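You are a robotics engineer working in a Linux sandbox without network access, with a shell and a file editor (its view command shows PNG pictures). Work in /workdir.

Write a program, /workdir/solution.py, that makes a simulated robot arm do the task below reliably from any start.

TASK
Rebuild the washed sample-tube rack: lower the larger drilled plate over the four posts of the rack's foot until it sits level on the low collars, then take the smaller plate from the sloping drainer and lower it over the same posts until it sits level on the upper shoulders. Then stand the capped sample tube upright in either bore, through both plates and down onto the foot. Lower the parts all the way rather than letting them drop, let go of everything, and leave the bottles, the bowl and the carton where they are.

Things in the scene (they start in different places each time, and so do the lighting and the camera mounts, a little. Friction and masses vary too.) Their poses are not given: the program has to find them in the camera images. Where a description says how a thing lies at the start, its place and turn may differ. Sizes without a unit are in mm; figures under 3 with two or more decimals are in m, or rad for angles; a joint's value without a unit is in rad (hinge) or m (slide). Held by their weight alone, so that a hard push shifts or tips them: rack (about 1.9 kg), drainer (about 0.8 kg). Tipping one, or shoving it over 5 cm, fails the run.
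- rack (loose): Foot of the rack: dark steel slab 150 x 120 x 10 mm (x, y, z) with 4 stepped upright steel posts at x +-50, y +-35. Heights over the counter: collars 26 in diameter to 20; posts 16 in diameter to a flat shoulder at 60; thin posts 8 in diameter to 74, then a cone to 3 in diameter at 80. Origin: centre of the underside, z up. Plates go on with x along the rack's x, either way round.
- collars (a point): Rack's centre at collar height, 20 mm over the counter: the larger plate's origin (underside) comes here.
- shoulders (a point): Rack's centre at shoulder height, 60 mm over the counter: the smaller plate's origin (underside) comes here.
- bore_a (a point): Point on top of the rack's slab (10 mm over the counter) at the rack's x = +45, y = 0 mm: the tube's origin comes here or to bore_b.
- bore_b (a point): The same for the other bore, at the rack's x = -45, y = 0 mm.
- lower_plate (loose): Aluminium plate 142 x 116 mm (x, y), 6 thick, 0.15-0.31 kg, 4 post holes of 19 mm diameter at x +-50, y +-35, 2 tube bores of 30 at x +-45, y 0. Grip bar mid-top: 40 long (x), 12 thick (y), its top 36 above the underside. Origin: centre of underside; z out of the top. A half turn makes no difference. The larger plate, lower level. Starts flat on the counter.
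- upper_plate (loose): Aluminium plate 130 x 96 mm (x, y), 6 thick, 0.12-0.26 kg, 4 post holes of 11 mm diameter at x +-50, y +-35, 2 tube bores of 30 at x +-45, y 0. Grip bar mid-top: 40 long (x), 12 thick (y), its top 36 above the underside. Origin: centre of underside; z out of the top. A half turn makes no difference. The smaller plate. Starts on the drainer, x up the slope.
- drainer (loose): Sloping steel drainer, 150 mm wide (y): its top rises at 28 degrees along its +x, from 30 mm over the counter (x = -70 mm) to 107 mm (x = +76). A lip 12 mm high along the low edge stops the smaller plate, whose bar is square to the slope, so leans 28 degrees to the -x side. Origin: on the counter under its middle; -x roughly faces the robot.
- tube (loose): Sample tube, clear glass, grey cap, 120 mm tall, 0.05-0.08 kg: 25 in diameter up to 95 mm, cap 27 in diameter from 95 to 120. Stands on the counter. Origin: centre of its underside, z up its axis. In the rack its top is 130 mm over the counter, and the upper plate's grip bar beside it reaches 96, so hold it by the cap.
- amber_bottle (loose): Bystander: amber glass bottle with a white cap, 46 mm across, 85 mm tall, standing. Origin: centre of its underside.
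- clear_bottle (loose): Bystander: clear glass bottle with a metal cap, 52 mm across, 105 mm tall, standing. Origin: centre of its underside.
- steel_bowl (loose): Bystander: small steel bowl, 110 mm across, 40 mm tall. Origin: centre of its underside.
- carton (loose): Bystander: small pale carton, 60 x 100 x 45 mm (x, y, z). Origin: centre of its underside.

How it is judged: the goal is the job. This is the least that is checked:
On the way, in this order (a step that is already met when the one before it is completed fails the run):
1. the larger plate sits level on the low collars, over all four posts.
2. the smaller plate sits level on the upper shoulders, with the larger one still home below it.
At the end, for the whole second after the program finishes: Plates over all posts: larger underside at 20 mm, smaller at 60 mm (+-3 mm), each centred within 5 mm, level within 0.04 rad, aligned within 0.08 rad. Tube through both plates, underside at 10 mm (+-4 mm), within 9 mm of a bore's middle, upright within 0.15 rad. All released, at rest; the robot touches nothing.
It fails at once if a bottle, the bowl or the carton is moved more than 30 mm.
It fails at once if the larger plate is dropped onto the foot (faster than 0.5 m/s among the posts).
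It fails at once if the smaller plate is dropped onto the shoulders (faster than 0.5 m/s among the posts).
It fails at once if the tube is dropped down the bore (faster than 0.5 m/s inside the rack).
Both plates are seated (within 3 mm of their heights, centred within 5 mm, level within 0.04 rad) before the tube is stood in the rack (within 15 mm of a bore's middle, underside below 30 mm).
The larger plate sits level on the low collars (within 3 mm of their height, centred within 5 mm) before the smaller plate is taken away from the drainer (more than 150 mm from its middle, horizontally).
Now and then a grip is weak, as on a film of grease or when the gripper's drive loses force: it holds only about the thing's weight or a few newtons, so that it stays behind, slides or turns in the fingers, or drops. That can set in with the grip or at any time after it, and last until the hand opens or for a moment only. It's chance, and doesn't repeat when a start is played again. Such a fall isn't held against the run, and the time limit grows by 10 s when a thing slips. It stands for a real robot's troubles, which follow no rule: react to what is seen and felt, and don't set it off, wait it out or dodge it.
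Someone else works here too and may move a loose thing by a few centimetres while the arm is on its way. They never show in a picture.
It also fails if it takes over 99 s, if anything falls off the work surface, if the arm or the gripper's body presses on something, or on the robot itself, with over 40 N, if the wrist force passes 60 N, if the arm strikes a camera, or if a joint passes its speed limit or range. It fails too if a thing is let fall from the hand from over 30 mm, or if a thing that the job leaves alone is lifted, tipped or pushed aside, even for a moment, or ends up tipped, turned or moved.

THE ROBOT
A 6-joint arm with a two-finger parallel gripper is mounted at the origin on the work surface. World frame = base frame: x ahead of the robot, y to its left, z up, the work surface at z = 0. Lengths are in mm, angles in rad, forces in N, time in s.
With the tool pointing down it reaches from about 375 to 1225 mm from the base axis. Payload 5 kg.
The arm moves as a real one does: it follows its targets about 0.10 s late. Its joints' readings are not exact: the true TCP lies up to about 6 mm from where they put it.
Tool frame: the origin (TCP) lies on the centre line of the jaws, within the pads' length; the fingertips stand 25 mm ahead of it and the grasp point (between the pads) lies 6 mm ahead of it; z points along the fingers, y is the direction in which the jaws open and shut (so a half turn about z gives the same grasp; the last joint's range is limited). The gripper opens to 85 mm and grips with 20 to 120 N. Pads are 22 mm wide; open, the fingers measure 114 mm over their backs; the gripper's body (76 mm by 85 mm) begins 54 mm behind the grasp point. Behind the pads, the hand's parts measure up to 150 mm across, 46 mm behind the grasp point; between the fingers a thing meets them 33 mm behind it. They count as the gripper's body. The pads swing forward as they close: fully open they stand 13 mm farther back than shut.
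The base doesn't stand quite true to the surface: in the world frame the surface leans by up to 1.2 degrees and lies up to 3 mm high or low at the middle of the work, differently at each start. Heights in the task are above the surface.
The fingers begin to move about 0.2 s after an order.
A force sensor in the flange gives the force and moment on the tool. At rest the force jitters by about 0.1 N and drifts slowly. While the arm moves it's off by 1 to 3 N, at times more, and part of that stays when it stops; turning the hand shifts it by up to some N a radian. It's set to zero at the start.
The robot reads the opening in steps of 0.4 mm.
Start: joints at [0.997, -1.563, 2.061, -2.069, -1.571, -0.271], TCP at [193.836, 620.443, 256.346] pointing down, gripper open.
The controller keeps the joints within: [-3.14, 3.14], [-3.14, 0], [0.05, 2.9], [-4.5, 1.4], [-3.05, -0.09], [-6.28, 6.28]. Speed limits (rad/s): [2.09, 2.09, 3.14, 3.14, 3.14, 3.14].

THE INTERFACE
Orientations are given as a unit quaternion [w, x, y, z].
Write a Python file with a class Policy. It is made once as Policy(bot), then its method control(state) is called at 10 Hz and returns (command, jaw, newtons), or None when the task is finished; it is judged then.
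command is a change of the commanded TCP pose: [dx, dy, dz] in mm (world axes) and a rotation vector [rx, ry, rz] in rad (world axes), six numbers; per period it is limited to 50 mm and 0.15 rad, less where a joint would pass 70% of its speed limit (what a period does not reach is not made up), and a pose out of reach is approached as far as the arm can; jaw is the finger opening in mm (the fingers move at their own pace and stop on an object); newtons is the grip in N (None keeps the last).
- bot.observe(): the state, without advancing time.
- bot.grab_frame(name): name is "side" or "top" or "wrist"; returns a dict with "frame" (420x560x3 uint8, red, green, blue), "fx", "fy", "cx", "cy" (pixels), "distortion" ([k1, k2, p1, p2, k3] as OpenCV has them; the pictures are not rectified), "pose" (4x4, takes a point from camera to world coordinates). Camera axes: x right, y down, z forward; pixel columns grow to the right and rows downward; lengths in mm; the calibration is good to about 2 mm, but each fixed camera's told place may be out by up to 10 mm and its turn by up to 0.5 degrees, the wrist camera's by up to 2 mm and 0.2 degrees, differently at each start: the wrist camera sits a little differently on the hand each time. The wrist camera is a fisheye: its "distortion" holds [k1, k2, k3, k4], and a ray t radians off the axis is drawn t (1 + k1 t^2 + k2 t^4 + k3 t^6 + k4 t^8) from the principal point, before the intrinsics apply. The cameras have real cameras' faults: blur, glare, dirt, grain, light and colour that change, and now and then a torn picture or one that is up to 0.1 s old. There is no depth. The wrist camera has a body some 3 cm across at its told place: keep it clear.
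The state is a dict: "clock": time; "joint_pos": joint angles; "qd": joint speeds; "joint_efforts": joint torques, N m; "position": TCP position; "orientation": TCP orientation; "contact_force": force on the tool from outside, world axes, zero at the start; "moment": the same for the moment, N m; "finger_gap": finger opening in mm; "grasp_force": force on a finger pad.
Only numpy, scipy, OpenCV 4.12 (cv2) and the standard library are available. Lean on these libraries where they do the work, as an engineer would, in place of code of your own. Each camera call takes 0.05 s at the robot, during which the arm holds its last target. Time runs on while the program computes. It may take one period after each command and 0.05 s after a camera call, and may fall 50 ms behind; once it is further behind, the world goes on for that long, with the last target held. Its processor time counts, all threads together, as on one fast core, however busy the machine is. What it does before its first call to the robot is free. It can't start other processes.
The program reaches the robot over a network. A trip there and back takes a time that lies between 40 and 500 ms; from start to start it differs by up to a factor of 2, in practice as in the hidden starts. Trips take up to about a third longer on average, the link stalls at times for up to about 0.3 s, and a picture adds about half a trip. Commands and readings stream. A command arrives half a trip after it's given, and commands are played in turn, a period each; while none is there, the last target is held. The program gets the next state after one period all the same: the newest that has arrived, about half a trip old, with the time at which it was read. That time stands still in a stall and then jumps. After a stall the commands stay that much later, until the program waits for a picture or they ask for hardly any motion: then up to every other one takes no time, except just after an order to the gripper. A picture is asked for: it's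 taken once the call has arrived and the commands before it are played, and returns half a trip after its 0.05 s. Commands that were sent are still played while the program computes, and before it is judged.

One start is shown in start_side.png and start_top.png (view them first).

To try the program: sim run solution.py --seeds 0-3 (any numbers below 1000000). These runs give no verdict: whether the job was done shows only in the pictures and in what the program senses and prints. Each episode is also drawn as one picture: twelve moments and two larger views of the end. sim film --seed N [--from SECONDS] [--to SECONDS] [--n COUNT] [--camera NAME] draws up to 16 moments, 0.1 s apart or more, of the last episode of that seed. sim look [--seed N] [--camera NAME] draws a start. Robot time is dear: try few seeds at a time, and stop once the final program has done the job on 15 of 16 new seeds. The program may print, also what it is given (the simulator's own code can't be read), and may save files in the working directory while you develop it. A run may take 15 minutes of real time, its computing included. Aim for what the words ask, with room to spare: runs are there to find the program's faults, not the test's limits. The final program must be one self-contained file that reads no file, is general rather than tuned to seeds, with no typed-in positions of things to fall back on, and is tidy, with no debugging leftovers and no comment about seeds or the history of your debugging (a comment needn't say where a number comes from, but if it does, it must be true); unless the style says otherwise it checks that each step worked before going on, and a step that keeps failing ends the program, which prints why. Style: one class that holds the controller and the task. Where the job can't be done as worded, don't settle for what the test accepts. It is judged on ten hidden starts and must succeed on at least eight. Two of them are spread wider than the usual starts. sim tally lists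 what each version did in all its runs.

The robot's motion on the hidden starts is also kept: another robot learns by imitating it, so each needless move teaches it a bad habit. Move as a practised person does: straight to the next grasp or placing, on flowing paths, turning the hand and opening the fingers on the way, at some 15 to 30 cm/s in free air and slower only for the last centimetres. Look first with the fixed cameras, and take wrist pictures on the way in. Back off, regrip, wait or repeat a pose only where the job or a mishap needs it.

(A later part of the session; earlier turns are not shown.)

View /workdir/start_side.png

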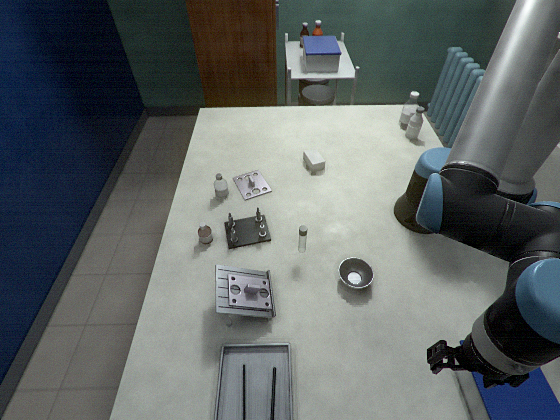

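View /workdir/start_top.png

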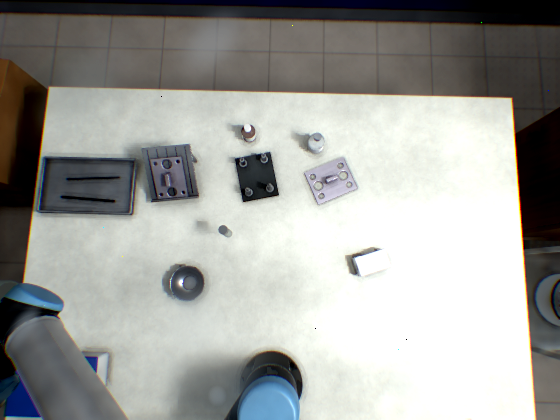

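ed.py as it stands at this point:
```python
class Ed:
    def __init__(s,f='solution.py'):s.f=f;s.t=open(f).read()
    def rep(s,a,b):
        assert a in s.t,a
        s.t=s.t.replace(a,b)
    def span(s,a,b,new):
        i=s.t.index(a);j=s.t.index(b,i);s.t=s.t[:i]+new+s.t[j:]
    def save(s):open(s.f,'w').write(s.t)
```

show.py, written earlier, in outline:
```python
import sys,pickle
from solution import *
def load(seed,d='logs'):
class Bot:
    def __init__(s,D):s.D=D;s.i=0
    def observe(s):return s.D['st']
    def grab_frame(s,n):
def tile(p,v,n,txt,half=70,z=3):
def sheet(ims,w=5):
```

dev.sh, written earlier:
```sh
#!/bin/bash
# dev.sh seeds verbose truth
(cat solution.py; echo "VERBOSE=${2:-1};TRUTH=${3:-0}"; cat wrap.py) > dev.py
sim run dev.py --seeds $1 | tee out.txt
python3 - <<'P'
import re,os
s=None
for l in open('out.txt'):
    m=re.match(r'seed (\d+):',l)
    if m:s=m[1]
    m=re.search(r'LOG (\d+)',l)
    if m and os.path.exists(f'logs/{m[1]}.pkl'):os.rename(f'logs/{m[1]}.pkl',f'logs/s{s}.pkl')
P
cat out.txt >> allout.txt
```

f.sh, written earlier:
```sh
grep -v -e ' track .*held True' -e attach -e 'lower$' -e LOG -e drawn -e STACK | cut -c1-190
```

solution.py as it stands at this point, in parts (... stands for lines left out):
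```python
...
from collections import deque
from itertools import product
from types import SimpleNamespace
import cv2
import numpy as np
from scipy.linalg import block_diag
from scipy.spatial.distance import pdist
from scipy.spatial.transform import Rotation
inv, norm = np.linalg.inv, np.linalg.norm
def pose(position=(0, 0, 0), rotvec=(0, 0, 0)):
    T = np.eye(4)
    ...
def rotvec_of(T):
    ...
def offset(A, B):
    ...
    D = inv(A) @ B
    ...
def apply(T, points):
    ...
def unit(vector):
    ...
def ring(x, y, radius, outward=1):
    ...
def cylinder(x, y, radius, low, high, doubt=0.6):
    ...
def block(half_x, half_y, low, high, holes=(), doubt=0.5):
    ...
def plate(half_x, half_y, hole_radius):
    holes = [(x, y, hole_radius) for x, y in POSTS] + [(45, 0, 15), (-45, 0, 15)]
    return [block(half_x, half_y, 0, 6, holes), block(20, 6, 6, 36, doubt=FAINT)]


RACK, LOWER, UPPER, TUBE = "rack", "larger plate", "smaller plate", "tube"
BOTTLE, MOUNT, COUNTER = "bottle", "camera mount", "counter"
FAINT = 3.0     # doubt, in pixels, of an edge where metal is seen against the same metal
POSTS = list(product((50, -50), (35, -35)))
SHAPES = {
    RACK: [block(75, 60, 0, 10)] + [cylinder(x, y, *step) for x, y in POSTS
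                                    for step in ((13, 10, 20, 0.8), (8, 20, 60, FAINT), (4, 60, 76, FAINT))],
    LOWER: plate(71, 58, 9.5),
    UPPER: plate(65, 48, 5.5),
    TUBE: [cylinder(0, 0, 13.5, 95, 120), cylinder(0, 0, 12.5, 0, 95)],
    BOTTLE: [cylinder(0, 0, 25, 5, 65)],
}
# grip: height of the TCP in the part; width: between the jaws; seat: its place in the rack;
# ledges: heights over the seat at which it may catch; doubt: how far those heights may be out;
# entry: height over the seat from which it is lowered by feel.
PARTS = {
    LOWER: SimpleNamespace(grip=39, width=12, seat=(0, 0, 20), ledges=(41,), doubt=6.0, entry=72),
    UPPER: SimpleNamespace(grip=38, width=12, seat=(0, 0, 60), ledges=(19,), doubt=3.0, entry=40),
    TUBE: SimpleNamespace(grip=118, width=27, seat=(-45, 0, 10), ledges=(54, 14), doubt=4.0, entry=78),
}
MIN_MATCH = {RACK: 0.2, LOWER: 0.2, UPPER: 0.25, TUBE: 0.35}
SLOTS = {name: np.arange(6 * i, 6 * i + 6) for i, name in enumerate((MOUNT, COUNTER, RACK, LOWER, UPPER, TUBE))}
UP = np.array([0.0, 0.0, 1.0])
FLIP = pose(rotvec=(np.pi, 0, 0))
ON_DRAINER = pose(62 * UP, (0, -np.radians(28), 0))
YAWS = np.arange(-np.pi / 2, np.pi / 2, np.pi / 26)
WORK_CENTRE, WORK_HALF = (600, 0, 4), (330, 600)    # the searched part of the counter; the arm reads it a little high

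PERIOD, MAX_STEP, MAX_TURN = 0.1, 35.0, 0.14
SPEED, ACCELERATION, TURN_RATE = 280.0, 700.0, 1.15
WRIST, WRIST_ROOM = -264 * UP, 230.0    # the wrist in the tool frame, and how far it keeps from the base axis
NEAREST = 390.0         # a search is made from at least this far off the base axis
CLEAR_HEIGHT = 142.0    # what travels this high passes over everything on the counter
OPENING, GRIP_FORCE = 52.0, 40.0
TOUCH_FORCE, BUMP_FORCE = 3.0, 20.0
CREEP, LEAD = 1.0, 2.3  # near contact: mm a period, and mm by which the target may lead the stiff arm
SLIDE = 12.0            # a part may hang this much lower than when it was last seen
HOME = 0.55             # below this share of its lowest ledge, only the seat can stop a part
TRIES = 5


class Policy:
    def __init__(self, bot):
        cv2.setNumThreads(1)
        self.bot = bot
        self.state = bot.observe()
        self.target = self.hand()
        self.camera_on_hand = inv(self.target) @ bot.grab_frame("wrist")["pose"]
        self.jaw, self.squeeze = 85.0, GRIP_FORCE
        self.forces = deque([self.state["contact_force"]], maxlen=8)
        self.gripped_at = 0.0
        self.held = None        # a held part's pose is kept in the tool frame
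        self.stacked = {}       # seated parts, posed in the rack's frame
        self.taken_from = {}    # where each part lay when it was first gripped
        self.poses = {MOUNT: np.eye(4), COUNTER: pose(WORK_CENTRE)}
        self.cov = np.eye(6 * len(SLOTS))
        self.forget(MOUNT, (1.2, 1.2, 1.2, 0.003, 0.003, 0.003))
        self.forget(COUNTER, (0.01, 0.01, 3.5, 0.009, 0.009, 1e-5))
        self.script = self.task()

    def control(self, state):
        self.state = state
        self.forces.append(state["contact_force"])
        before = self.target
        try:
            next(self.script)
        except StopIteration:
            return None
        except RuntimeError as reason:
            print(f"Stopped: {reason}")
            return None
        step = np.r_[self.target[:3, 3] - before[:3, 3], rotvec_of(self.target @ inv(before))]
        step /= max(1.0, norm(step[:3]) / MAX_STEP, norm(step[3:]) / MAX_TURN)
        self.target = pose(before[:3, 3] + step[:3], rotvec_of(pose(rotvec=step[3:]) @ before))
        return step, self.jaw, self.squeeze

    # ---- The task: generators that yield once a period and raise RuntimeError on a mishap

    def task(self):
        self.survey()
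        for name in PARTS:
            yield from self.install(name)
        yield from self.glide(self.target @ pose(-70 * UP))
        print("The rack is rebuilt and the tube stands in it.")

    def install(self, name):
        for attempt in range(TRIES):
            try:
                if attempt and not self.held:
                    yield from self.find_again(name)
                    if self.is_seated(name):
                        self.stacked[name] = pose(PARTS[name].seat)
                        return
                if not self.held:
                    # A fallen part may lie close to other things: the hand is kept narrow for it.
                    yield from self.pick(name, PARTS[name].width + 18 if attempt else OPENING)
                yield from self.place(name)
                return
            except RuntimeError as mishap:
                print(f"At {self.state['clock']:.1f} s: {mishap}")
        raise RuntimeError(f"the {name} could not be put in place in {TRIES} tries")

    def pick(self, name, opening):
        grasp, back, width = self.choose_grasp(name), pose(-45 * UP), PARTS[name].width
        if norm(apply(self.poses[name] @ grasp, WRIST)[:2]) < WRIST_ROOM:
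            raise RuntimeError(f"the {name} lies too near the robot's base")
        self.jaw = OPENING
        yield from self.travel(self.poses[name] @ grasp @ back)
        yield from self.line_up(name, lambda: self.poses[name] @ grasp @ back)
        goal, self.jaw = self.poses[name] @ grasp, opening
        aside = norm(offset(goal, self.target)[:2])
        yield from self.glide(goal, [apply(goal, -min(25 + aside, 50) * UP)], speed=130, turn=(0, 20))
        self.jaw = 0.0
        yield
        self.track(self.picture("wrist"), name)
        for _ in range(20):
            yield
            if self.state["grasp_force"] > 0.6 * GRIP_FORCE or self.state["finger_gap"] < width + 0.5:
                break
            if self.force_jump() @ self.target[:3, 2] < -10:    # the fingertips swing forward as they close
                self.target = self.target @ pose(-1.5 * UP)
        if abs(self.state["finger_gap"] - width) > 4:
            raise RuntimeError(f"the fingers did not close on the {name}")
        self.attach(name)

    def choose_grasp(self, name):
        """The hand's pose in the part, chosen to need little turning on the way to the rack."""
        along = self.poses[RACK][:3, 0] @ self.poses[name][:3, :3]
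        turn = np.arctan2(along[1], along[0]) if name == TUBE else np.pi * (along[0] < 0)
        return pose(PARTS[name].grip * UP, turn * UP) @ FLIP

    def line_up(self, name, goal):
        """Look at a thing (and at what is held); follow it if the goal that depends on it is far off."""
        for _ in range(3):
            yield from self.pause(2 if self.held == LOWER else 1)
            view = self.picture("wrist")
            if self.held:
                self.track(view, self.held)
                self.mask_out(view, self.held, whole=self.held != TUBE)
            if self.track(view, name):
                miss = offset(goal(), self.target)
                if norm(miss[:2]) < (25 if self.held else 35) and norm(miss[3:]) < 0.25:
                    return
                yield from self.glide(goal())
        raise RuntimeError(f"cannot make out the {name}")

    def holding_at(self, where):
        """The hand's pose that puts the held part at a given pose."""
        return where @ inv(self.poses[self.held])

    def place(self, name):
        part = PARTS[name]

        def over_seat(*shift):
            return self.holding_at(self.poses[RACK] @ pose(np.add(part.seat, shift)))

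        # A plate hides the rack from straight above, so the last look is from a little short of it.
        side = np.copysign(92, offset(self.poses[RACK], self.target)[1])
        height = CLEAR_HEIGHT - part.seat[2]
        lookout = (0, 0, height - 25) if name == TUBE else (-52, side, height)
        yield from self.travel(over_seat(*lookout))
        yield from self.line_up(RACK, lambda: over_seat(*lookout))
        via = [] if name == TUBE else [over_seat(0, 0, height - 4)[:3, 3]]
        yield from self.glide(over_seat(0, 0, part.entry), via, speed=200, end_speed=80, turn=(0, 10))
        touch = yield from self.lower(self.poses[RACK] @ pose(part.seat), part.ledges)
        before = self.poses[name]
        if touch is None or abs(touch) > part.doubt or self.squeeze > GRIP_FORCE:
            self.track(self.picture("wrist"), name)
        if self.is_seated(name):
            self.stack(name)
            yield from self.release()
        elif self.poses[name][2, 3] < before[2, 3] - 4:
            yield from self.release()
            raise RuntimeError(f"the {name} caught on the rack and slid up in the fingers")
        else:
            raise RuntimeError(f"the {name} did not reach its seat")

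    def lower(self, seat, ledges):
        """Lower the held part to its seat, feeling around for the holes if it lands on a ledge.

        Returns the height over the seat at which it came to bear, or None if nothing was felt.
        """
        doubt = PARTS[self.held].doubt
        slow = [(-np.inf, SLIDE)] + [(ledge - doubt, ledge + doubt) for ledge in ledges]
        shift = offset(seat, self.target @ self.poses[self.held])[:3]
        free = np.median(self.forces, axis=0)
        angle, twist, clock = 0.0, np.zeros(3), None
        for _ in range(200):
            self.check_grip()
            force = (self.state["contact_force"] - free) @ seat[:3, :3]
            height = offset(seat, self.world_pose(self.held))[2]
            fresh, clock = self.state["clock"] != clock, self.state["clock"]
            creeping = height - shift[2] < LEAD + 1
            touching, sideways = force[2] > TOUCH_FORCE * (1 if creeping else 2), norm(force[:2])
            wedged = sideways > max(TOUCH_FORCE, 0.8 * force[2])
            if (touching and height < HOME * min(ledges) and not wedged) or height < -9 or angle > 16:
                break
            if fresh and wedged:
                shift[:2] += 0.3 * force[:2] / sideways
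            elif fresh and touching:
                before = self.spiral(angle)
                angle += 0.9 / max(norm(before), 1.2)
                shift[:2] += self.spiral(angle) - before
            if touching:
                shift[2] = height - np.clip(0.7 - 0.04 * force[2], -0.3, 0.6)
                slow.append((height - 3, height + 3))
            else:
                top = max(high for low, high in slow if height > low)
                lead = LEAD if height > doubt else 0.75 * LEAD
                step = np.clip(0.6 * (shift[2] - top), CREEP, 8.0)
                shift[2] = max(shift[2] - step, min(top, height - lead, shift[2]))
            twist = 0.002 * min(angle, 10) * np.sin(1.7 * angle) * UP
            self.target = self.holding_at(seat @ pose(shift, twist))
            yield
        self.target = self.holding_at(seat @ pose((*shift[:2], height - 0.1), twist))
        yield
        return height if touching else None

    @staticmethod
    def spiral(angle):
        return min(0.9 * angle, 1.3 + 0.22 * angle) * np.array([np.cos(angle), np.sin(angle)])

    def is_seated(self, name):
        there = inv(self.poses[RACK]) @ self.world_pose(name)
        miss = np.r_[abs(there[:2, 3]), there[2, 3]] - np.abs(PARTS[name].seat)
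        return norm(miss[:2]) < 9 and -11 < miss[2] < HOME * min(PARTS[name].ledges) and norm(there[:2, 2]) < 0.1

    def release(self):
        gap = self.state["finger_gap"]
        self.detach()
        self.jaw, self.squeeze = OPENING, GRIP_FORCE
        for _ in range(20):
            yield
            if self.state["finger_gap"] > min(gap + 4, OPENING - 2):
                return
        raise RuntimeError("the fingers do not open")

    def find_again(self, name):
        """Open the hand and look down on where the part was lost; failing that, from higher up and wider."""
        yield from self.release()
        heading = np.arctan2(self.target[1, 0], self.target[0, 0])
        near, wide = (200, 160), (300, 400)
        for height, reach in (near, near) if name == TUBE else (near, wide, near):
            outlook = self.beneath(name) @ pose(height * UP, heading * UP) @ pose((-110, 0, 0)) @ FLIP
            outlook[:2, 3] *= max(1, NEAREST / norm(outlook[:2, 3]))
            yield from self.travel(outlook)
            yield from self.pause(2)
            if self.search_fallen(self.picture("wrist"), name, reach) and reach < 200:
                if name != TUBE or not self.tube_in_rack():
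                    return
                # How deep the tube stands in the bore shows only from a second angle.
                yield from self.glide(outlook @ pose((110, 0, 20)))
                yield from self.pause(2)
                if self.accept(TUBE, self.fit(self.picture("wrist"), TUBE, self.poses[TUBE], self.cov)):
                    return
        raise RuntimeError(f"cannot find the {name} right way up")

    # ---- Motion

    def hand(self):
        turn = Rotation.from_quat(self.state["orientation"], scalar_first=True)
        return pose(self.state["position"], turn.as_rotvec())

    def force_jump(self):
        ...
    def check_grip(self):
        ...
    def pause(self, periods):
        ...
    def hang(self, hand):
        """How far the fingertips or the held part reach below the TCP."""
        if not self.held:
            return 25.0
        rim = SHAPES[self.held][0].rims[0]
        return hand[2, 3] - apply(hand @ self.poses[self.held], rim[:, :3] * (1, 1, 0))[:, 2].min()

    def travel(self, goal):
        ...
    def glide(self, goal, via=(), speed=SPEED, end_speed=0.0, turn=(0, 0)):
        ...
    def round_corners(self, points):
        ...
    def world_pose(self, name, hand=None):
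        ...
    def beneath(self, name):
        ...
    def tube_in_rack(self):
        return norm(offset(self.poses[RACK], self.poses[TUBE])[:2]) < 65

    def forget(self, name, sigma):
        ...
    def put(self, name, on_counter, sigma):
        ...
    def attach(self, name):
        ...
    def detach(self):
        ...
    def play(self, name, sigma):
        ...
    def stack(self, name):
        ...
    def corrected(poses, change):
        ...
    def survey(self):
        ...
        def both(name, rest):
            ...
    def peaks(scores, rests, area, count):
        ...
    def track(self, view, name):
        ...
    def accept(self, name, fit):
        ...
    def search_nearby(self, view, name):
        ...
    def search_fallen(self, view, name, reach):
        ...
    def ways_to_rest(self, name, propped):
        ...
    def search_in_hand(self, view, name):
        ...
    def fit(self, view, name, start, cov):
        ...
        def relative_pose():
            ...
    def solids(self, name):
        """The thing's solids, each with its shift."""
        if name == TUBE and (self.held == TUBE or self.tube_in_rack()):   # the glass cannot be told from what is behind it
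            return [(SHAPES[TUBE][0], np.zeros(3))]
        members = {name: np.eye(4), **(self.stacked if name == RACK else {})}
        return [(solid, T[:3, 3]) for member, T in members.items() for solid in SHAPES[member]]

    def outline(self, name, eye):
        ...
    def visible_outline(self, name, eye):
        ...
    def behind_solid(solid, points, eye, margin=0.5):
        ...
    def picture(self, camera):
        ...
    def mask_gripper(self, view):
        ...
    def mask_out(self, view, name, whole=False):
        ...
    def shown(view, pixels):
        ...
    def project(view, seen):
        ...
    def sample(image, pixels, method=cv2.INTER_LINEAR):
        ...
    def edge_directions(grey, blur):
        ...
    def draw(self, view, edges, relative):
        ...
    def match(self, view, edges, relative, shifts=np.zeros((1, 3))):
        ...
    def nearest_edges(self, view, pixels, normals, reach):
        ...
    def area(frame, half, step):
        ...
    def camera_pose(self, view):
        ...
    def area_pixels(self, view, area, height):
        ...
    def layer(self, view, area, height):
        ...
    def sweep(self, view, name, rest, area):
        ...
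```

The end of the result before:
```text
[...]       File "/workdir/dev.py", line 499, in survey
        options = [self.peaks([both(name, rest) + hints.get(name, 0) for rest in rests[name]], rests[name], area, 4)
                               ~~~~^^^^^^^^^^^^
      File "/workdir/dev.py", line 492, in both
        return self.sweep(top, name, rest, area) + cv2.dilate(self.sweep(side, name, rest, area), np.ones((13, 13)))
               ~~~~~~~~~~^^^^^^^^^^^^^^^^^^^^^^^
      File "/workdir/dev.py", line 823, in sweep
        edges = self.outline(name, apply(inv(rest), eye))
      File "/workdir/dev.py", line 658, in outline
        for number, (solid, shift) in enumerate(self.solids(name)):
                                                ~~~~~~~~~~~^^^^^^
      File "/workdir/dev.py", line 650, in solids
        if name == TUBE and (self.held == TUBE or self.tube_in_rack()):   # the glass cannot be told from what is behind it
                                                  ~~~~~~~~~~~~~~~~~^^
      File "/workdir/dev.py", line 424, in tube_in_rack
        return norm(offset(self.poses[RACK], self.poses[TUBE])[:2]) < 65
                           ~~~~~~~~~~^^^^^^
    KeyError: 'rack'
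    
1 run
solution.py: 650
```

```bash
cd /workdir; python3 - <<'E'
from ed import Ed
e=Ed()
e.rep("return norm(offset(self.poses[RACK], self.poses[TUBE])","return TUBE in self.poses and norm(offset(self.poses[RACK], self.poses[TUBE])")
e.rep(":   # the glass cannot be told from what is behind it\n            return [(SHAPES[TUBE][0], np.zeros(3))]",":\n            return [(SHAPES[TUBE][0], np.zeros(3))]     # the glass cannot be told from the rack behind it")
e.save()
E
./dev.sh 36 1 0 "(TUBE,8,0)" | sh f.sh | grep -v ' track .*plate'; sed -n '486,650p' solution.py
```

```text
seed 36: ran (46.96 s, 0.51 s of it while the program computed)
  peaks (forces smoothed over 0.04 s; joint_speed as a share of its limit): {'wrist_N': 22.97, 'joint_speed': 0.47}
  printed:
    7.5 track rack  True [0.4  0.38] [5.64 4.92 0.8 ] [-0.09  0.2  -3.03] 0.04s
    13.4 lowered in 4.8 spiral 0.8 touch -0.9
    18.3 track rack  True [0.41 0.42] [-0.25 -0.32  0.07] [ 0.03  0.11 -0.22] 0.05s
    22.6 lowered in 3.3 spiral 0 touch 0.1
    24.2 track tube  True [0.59 0.59] [ 5.67  2.42 -0.2 ] [-0.03  0.1  -0.  ] 0.03s
    25.1 track tube  True [0.6 0.6] [-0.06  0.09 -0.39] [-0.02  0.03  0.  ] 0.03s
    27.0 track rack  True [0.4  0.41] [ 1.   0.7 -0.1] [-0.01  0.04 -0.22] 0.07s
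    27.8 WEAK tube 21.69168770313263
    31.2 INJECT ('tube', 8, 0)
    At 31.2 s: injected
    32.6 FALLEN tube 160 True [0.49 0.27 0.25 0.08] [453.47 -92.85  26.95] [0. 0. 1.] 0.03s
    35.0 FALLEN tube 160 False [0.33 0.32 0.12 0.1 ] [453.47 -92.85  26.95] [0. 0. 1.] 0.03s
    At 35.0 s: cannot find the tube right way up
    35.5 FALLEN tube 160 True [0.38 0.33 0.21 0.09] [453.69 -92.92  25.99] [0. 0. 1.] 0.03s
    37.9 FALLEN tube 160 True [0.39 0.31 0.1  0.07] [453.92 -93.05  25.32] [0. 0. 1.] 0.03s
    At 39.1 s: cannot find the tube right way up
    40.3 FALLEN tube 160 True [0.39 0.3  0.12 0.09] [454.21 -92.94  23.47] [0. 0. 1.] 0.03s
    42.6 FALLEN tube 160 False [0.33 0.28 0.09 0.07] [454.21 -92.94  23.47] [0. 0. 1.] 0.03s
    At 42.6 s: cannot find the tube right way up
    43.2 FALLEN tube 160 True [0.38 0.28 0.14 0.1 ] [454.09 -92.99  25.32] [0. 0. 1.] 0.03s
    45.5 FALLEN tube 160 False [0.33 0.3  0.11 0.09] [454.09 -92.99  25.32] [0. 0. 1.] 0.03s
    At 45.5 s: cannot find the tube right way up
    Stopped: the tube could not be put in place in 5 tries
1 run
        """Find the rack and the three parts with the fixed cameras."""
        top, side = self.picture("top"), self.picture("side")
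        area = self.area(self.poses[COUNTER], WORK_HALF, 3.5)

        def both(name, rest):
            # The two cameras disagree by a centimetre or two.
            return self.sweep(top, name, rest, area) + cv2.dilate(self.sweep(side, name, rest, area), np.ones((13, 13)))

        shade = self.sample(top.grey, self.area_pixels(top, area, 10))[area.inner]
        hints = {RACK: 0.6 * np.clip(1 - cv2.blur(shade, (25, 25)) / (cv2.blur(shade, (81, 81)) + 1), -0.3, 0.3),
                 TUBE: -0.7 * cv2.dilate(both(BOTTLE, np.eye(4)), np.ones((5, 5)))}
        flat = [pose(rotvec=yaw * UP) for yaw in YAWS]
        rests = {RACK: flat, LOWER: flat, UPPER: [turn @ ON_DRAINER for turn in flat], TUBE: [np.eye(4)]}
        options = [self.peaks([both(name, rest) + hints.get(name, 0) for rest in rests[name]], rests[name], area, 4)
                   for name in rests]
        best = max(product(*options), key=lambda choice: sum(score for score, _ in choice)
                   - np.sum(pdist([where[:2, 3] for _, where in choice]) < 90))
        for name, (_, where) in zip(rests, best):
            height, tilt = (3, 0.03) if name == UPPER else (0.7, 0.002)
            self.put(name, where, (12, 12, height, tilt, tilt, 0.08))

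    @staticmethod
    def peaks(scores, rests, area, count):
        """The best few separate places in a stack of sweeps, as (score, pose in the area's frame)."""
        score, which = np.max(scores, axis=0), np.argmax(scores, axis=0)
        found = []
        for _ in range(count):
            row, column = np.unravel_index(score.argmax(), score.shape)
            found.append((score[row, column], pose(area.cells[row, column]) @ rests[which[row, column]]))
            cv2.circle(score, (int(column), int(row)), int(60 / area.step), -9, -1)
        return found

    def track(self, view, name):
        """Update a thing's pose from a wrist picture, allowing that it was moved or has slipped."""
        if name == self.held:
            drift = (0.2, 0.05, 0.2, 0.001, 0.003, 0.001)
            upset = (0.2, 0.05, 8, 0.001, 0.003, 0.001) if name == TUBE else (8, 0.3, 8, 0.004, 0.2, 0.003)
            found = self.search_in_hand(view, name)
        else:
            drift, upset = (0.5, 0.5, 0.3, 0.001, 0.001, 0.002), (30, 30, 0.5, 0.002, 0.002, 0.2)
            found = self.search_nearby(view, name)
        fit = self.fit(view, name, found, self.cov + self.play(name, upset))
        stayed = self.fit(view, name, self.poses[name], self.cov + self.play(name, drift))
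        well_known = np.diag(self.cov)[SLOTS[name][:3]].max() < 6 ** 2
        if stayed.match * (1.12 if well_known else 0.9) > fit.match:
            fit = stayed
        return self.accept(name, fit)

    def accept(self, name, fit):
        if fit.match > MIN_MATCH[name]:
            self.poses, self.cov = fit.poses, fit.cov
        return fit.match > MIN_MATCH[name]

    def search_nearby(self, view, name):
        area = self.area(self.beneath(name), (70, 70), 2.0)
        yaws = [0] if name == TUBE else np.linspace(-0.42, 0.42, 15)
        rests = [pose(rotvec=yaw * UP) @ inv(area.frame) @ self.poses[name] for yaw in yaws]
        return area.frame @ self.peaks([self.sweep(view, name, rest, area) for rest in rests], rests, area, 1)[0][1]

    def search_fallen(self, view, name, reach):
        """Look for a part in every way it may have come to rest, ignoring the edges of the other things."""
        area = self.area(self.beneath(name), (reach, reach), 2 + reach / 200)
        self.mask_out(view, RACK)
        for other in PARTS.keys() - self.stacked.keys() - {name}:
            self.mask_out(view, other, whole=True)
        part, to_counter = PARTS[name], inv(self.poses[COUNTER])
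        sigma = (4, 4, 8, 0.02, 0.02, 0.02) if name == TUBE else (2, 2, 1, 0.02, 0.02, 0.02)
        guesses = [(self.poses[RACK] @ pose(part.seat + height * UP), sigma, 1.0) for height in (0, *part.ledges)]
        source = self.taken_from.get(name, self.poses[name])
        for rests, (height, tilt), credit in self.ways_to_rest(name, propped=reach < 200):
            found = self.peaks([self.sweep(view, name, rest, area) for rest in rests], rests, area, 2)
            guesses += [(area.frame @ where, (5, 5, height, tilt, tilt, 0.1), credit) for _, where in found]
        before, fits = (dict(self.poses), self.cov), []
        for where, sigma, credit in guesses:
            self.put(name, to_counter @ where, sigma)
            fit = self.fit(view, name, self.poses[name], self.cov)
            if norm(where[:3, 3] - source[:3, 3]) < 45 and norm(where[:3, 2] - source[:3, 2]) < 0.05:
                credit = 1.4    # it fell back where it came from
            if fit.match > MIN_MATCH[name]:
                fits.append((credit * (fit.match - 0.1) * fit.share ** 0.5, fit))
        self.poses, self.cov = before
        return bool(fits) and self.accept(name, max(fits, key=lambda entry: entry[0])[1])

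    def ways_to_rest(self, name, propped):
        """Families of poses over a spot, each with its doubt in height and tilt and the credit it is given."""
        if name == TUBE:
            return [([np.eye(4)], (0.7, 0.002), 1.0)]
        turns = [pose(rotvec=yaw * UP) for yaw in YAWS]
        drainer = offset(self.poses[COUNTER], self.taken_from.get(UPPER, self.poses[UPPER]))
        ways = [(turns, (1.5, 0.005), 1.4),
                ([pose(drainer[2] * UP, drainer[3:]) @ turn for turn in turns], (2, 0.02), 0.85),
                ([pose(80 * UP) @ turn for turn in turns], (5, 0.1), 0.9)]
        for tilt, toward in product((0.25, 0.5, 0.75) if propped else (), np.arange(0, 6.2, np.pi / 5)):
            lean = tilt * np.array([np.cos(toward), np.sin(toward), 0])
            ways.append(([pose(height * UP, lean) @ turn for height in (70 * np.sin(tilt), 68) for turn in turns[::2]],
                         (10, 0.15), 0.85))
        return ways

    def search_in_hand(self, view, name):
        """A plate may have slid and swung between the pads; the tube hangs plumb and can only have slid."""
        pivot = pose(12 * UP)
        across, pitches = ([0], [0]) if name == TUBE else (np.arange(-10, 11, 2), np.linspace(-0.56, 0.56, 17))
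        along = np.arange(-28, 22, 1.5) if name == TUBE else np.arange(-15, 22, 3)
        shifts = np.array(list(product(across, [0], along)), np.float32)
        seen_from = inv(self.camera_pose(view)) @ view.hand
        best = []
        for pitch in pitches:
            turned = pivot @ pose(rotvec=(0, pitch, 0)) @ inv(pivot) @ self.poses[name]
            relative = seen_from @ turned
            edges = self.outline(name, inv(relative)[:3, 3])
            edges = edges[self.shown(view, self.project(view, apply(relative, edges[None, :, :3])))[0]]
            scores = self.match(view, edges[::1 + len(edges) // 60], relative, shifts @ seen_from[:3, :3].T)
            best.append((scores.max(), pose(shifts[scores.argmax()]) @ turned))
        return max(best, key=lambda entry: entry[0])[1]

    def fit(self, view, name, start, cov):
        """Iterated Kalman update that draws the thing's outline onto the picture's edges."""
        first = inv(self.camera_pose(view)) @ (view.hand @ start if name == self.held else start)
        edges = self.visible_outline(name, inv(first)[:3, 3])
        shown = self.shown(view, self.project(view, apply(first, edges[None, :, :3])))[0]
        edges = edges[shown]
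        if len(edges) < 8:
            return SimpleNamespace(match=0.0)
        slot = np.r_[SLOTS[MOUNT], SLOTS[name]]
        prior = cov[np.ix_(slot, slot)]
        # Unknowns: mount, thing, and in pixels: glare that eats into dark areas, and a bias per stretch of edge.
        numbers, examples = np.unique(edges[:, 6], return_index=True)
        stretches, distinct = edges[:, 6:7] == numbers, edges[:, 7] < FAINT
        doubts = edges[examples, 7] * (1 if name in (RACK, self.held) else 2)
        information = block_diag(inv(prior), np.diag(np.r_[0.6, doubts] ** -2))
        x = np.zeros(len(information))

        def relative_pose():
            return inv(pose(x[:3], x[3:6])) @ first @ pose(x[6:9], x[9:12])

        for reach in (4.0, 4.0, 3.0, 2.0, 1.5, 1.5):
            relative, fine = relative_pose(), reach < 3
            seen, pixels, normals = self.draw(view, edges, relative)
            miss, contrast = self.nearest_edges(view, pixels, normals, reach)
            slope = np.stack([((self.project(view, seen + axis) - pixels) * normals).sum(1) for axis in np.eye(3)], 1)
            own = slope @ relative[:3, :3]
            J = np.c_[-slope, -np.cross(seen, slope), own, np.cross(edges[:, :3], own),
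                      np.tanh(contrast / 20), stretches * fine]
            J[:, 11] *= name != TUBE    # a turn about the tube's axis does not show
            miss = miss - J[:, 12:] @ x[12:]
            trust = 4 * contrast ** 2 / (contrast ** 2 + 60) * (fine | distinct)
            step = np.zeros_like(x)
            for width in (reach, 0.4 * reach):
                weight = trust / (1 + ((miss - J @ step) / width) ** 2)
                total = information + J.T @ (J * weight[:, None])
                step = np.linalg.solve(total, J.T @ (weight * miss) - information @ x)
            x += step
        gain = cov[:, slot] @ inv(prior)
        match = self.match(view, edges[distinct], relative_pose())[0]
        if name == TUBE:    # any two parallel edges pass for the glass, so the cap has to agree by itself
            match = min(match, self.match(view, edges[edges[:, 6] < 100], relative_pose())[0])
        return SimpleNamespace(poses=self.corrected({**self.poses, name: start}, gain @ x[:12]),
                               cov=cov - gain @ (prior - inv(total)[:12, :12]) @ gain.T,
                               match=match, share=shown.mean())

    # ---- Outlines: rows of point (3), tangent (3), number of the stretch of edge, and its doubt in pixels

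    def solids(self, name):
        """The thing's solids, each with its shift."""
        if name == TUBE and (self.held == TUBE or self.tube_in_rack()):
```

```bash
cd /workdir; python3 - <<'E'
from ed import Ed
e=Ed()
e.span("                if name != TUBE or not self.tube_in_rack():","        raise RuntimeError(f\"cannot find","                return\n")
e.rep("        heading = np.arctan2(self.target","        if name == TUBE and self.tube_in_rack() and (yield from self.feel_for_cap()):\n            return\n        heading = np.arctan2(self.target")
e.rep("    # ---- Motion\n",'''    def feel_for_cap(self):
        """Learn with shut fingertips whether a lost tube stands in its bore, and how deep."""
        seat, tube = self.poses[RACK] @ pose(PARTS[TUBE].seat), self.poses[TUBE]
        on_cap = seat @ pose((120 + FINGERTIPS) * UP) @ FLIP
        if offset(on_cap, self.target)[2] > -25:
            yield from self.glide(on_cap @ pose(-25 * UP), speed=130)
        self.jaw = 0.0
        yield from self.glide(on_cap @ pose(-24 * UP), speed=130)
        yield from self.pause(8)
        free, depth = self.state["contact_force"], -24.0
        for _ in range(80):
            reached = offset(on_cap, self.hand())[2]
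            felt = (self.state["contact_force"] - free)[2] > TOUCH_FORCE
            if felt or reached > 9:
                break
            depth = min(depth + CREEP, reached + 0.75 * LEAD)
            self.target = on_cap @ pose(depth * UP)
            yield
        self.target = on_cap @ pose((reached - 4) * UP)
        yield
        self.jaw = OPENING
        if felt:
            self.put(TUBE, inv(self.poses[COUNTER]) @ seat @ pose(-reached * UP), (4, 4, 1, 0.03, 0.03, 0.01))
        return felt

    # ---- Motion
''')
e.rep("seat, tube = self.poses[RACK] @ pose(PARTS[TUBE].seat), self.poses[TUBE]","seat = self.poses[RACK] @ pose(PARTS[TUBE].seat)")
e.rep('''        if offset(on_cap, self.target)[2] > -25:
            yield from self.glide(on_cap @ pose(-25 * UP), speed=130)
        self.jaw = 0.0
        yield from self.glide(on_cap @ pose(-24 * UP), speed=130)
''','''        yield from self.glide(on_cap @ pose(-24 * UP), speed=130)
        self.jaw = 0.0
''')
e.rep("            return 25.0\n","            return FINGERTIPS\n")
e.rep("OPENING, GRIP_FORCE = 52","FINGERTIPS = 25.0       # ahead of the TCP\nOPENING, GRIP_FORCE = 52")
e.span("        sigma = (4, 4, 8","        source =",'''        guesses = [(self.poses[RACK] @ pose(part.seat + height * UP), (2, 2, 1, 0.02, 0.02, 0.02), 1.0)
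                   for height in (0, *part.ledges) if name != TUBE]
''')
e.rep("Look for a part in every way it may have come to rest,","Look for a part that came to rest right way up,")
e.save()
E
./dev.sh 36 1 0 "(TUBE,8,0)" | sh f.sh | grep -v ' track '; python3 - <<'E'
from show import *
D=load(36);R=D['ops'][-1][3]['poses'][RACK]
st=max(D['log'][-25:],key=lambda l:l[0]['contact_force'][2])[0];print(apply(inv(R),st['position'])-(0,0,25),st['contact_force'])
E
awk 'length>120{print FILENAME": "FNR}' solution.py
```

```text
seed 36: ran (39.81 s, 0.57 s of it while the program computed)
  peaks (forces smoothed over 0.04 s; joint_speed as a share of its limit): {'wrist_N': 26.07, 'joint_speed': 0.47}
  printed:
    13.3 lowered in 4.6 spiral 0 touch 0.3
    22.5 lowered in 3.3 spiral 0 touch -0.1
    31.1 INJECT ('tube', 8, 0)
    At 31.1 s: injected
    The rack is rebuilt and the tube stands in it.
1 run
[-43.72   0.54 128.31] [-2.49  1.36 11.19]
```

```bash
cd /workdir; sim run solution.py --seeds 100-107 | tee f1.txt
```

```text
seed 100: ran (40.93 s, 0.54 s of it while the program computed)
  peaks (forces smoothed over 0.04 s; joint_speed as a share of its limit): {'wrist_N': 20.58, 'joint_speed': 0.39}
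  printed:
    The rack is rebuilt and the tube stands in it.
seed 101: ran (34.03 s, 0.57 s of it while the program computed)
  peaks (forces smoothed over 0.04 s; joint_speed as a share of its limit): {'wrist_N': 12.49, 'joint_speed': 0.33}
  printed:
    The rack is rebuilt and the tube stands in it.
seed 102: ran (38.41 s, 0.56 s of it while the program computed)
  peaks (forces smoothed over 0.04 s; joint_speed as a share of its limit): {'wrist_N': 21.56, 'joint_speed': 0.36}; upsets: ['lower_plate was moved 26 mm at 2.5 s']
  printed:
    The rack is rebuilt and the tube stands in it.
seed 103: ran (41.71 s, 0.56 s of it while the program computed)
  peaks (forces smoothed over 0.04 s; joint_speed as a share of its limit): {'wrist_N': 29.05, 'joint_speed': 0.4}; upsets: ['lower_plate was moved 18 mm at 4.6 s']
  printed:
    The rack is rebuilt and the tube stands in it.
seed 104: ran (42.68 s, 1.83 s of it while the program computed)
  peaks (forces smoothed over 0.04 s; joint_speed as a share of its limit): {'wrist_N': 27.36, 'joint_speed': 0.34}
  printed:
    At 6.6 s: the larger plate slipped out of the fingers
    The rack is rebuilt and the tube stands in it.
seed 105: ran (37.95 s, 0.48 s of it while the program computed)
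  peaks (forces smoothed over 0.04 s; joint_speed as a share of its limit): {'wrist_N': 24.45, 'joint_speed': 0.4}; upsets: ['lower_plate was moved 29 mm at 2.7 s']
  printed:
    The rack is rebuilt and the tube stands in it.
seed 106: ran (38.71 s, 0.58 s of it while the program computed)
  peaks (forces smoothed over 0.04 s; joint_speed as a share of its limit): {'wrist_N': 17.55, 'joint_speed': 0.35}
  printed:
    The rack is rebuilt and the tube stands in it.
seed 107: ran (34.93 s, 0.53 s of it while the program computed)
  peaks (forces smoothed over 0.04 s; joint_speed as a share of its limit): {'wrist_N': 13.02, 'joint_speed': 0.49}
  printed:
    The rack is rebuilt and the tube stands in it.
seed 100 drawn, picture: /workdir/pics/film_65_100.png
seed 101 drawn, picture: /workdir/pics/film_65_101.png
seed 102 drawn, picture: /workdir/pics/film_65_102.png
seed 103 drawn, picture: /workdir/pics/film_65_103.png
seed 104 drawn, picture: /workdir/pics/film_65_104.png
seed 105 drawn, picture: /workdir/pics/film_65_105.png
seed 106 drawn, picture: /workdir/pics/film_65_106.png
seed 107 drawn, picture: /workdir/pics/film_65_107.png
8 run
```

```bash
cd /workdir; sim run solution.py --seeds 108-115 | tee f2.txt | grep -v drawn; cat > ends.py <<'E'
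import re,cv2,numpy as np,sys
ims=[]
for f in re.findall(r'picture: (\S+)',''.join(open(a).read() for a in sys.argv[1:])):
    im=cv2.imread(f);w=cv2.resize(im[840:990,225:375],None,fx=2,fy=2,interpolation=cv2.INTER_CUBIC);s=cv2.resize(im[505:630,975:1075],(240,300),interpolation=cv2.INTER_CUBIC)
    t=np.hstack([w,s]);cv2.putText(t,f[-7:-4],(4,18),0,.6,(0,0,255),2);ims.append(t)
cv2.imwrite('m.png',np.vstack([np.hstack(ims[i:i+4]) for i in range(0,len(ims),4)]))
E
python3 ends.py f1.txt f2.txt
```

View /workdir/m.png

```text
seed 108: ran (34.35 s, 0.56 s of it while the program computed)
  peaks (forces smoothed over 0.04 s; joint_speed as a share of its limit): {'wrist_N': 14.61, 'joint_speed': 0.38}; upsets: ['lower_plate was moved 27 mm at 2.8 s']
  printed:
    The rack is rebuilt and the tube stands in it.
seed 109: ran (36.91 s, 0.56 s of it while the program computed)
  peaks (forces smoothed over 0.04 s; joint_speed as a share of its limit): {'wrist_N': 23.26, 'joint_speed': 0.34}
  printed:
    The rack is rebuilt and the tube stands in it.
seed 110: ran (40.11 s, 0.5 s of it while the program computed)
  peaks (forces smoothed over 0.04 s; joint_speed as a share of its limit): {'wrist_N': 22.4, 'joint_speed': 0.43}
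  printed:
    The rack is rebuilt and the tube stands in it.
seed 111: ran (43.93 s, 1.82 s of it while the program computed)
  peaks (forces smoothed over 0.04 s; joint_speed as a share of its limit): {'wrist_N': 13.87, 'joint_speed': 0.5}
  printed:
    At 7.7 s: the larger plate slipped out of the fingers
    The rack is rebuilt and the tube stands in it.
seed 112: ran (39.53 s, 0.49 s of it while the program computed)
  peaks (forces smoothed over 0.04 s; joint_speed as a share of its limit): {'wrist_N': 25.77, 'joint_speed': 0.35}
  printed:
    The rack is rebuilt and the tube stands in it.
seed 113: ran (38.21 s, 0.5 s of it while the program computed)
  peaks (forces smoothed over 0.04 s; joint_speed as a share of its limit): {'wrist_N': 23.98, 'joint_speed': 0.44}
  printed:
    The rack is rebuilt and the tube stands in it.
seed 114: ran (40.03 s, 0.47 s of it while the program computed)
  peaks (forces smoothed over 0.04 s; joint_speed as a share of its limit): {'wrist_N': 19.67, 'joint_speed': 0.43}
  printed:
    The rack is rebuilt and the tube stands in it.
seed 115: ran (36.87 s, 0.52 s of it while the program computed)
  peaks (forces smoothed over 0.04 s; joint_speed as a share of its limit): {'wrist_N': 28.04, 'joint_speed': 0.38}
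  printed:
    The rack is rebuilt and the tube stands in it.
8 run
```

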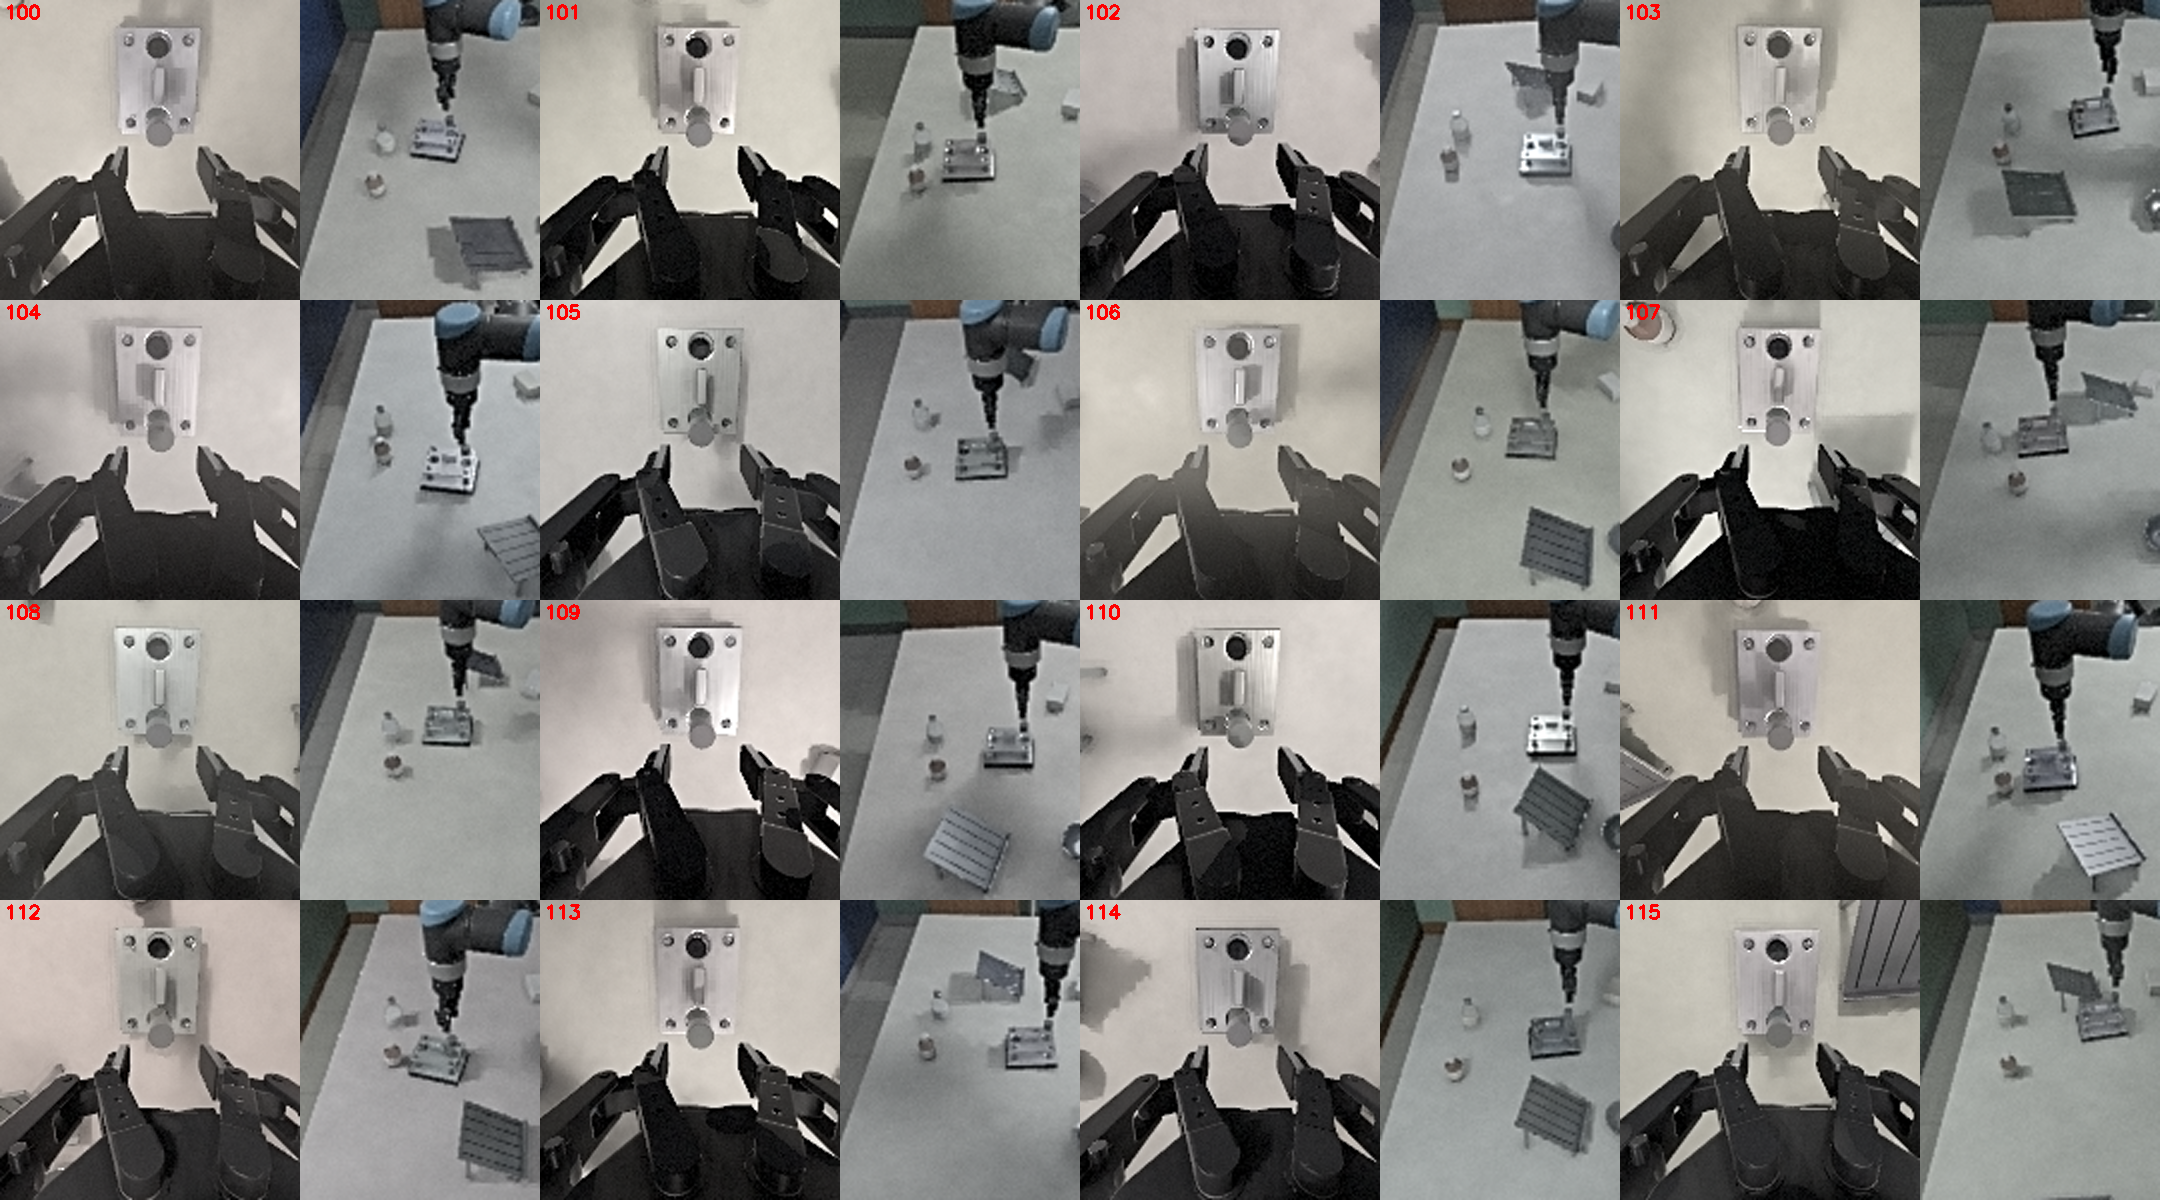

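```bash
cd /workdir && sim tally | tail -30; grep -n -i "seed\|debug\|open(" solution.py; python -m py_compile solution.py && wc -l solution.py
```

```text
versions 1-8: 36 runs
version 9, dev.py: 1 runs, on seeds 21; peak wrist force 62 N, highest fall 60 mm, largest shift of a thing to be left alone 8 mm
version 10, dev.py: 2 runs, on seeds 22-23; peak wrist force 32 N, highest fall 79 mm, largest shift of a thing to be left alone 1 mm
version 11, dev.py: 2 runs, on seeds 6-7; peak wrist force 13 N, highest fall 1 mm, largest shift of a thing to be left alone 0 mm
version 12, dev.py: 2 runs, on seeds 6-7; peak wrist force 29 N, highest fall 39 mm, largest shift of a thing to be left alone 0 mm
version 13, dev.py: 8 runs, on seeds 30-37; peak wrist force 61 N, highest fall 1 mm, largest shift of a thing to be left alone 90 mm
version 14, dev.py: 1 runs, on seeds 31; peak wrist force 19 N, highest fall 1 mm, largest shift of a thing to be left alone 0 mm
version 15, dev.py: 1 runs, on seeds 34; peak wrist force 16 N, highest fall 20 mm, largest shift of a thing to be left alone 0 mm
version 16, dev.py: 1 runs, on seeds 36; peak wrist force 23 N, highest fall 2 mm, largest shift of a thing to be left alone 0 mm
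version 17, dev.py: 1 runs, on seeds 36; peak wrist force 0 N, highest fall 0 mm, largest shift of a thing to be left alone 0 mm
version 18, dev.py: 1 runs, on seeds 36; peak wrist force 23 N, highest fall 2 mm, largest shift of a thing to be left alone 0 mm
version 19, dev.py: 1 runs, on seeds 36; peak wrist force 26 N, highest fall 2 mm, largest shift of a thing to be left alone 0 mm
version 20, solution.py as it stands: 16 runs, on seeds 100-115; peak wrist force 29 N, highest fall 10 mm, largest shift of a thing to be left alone 18 mm
859 solution.py
```

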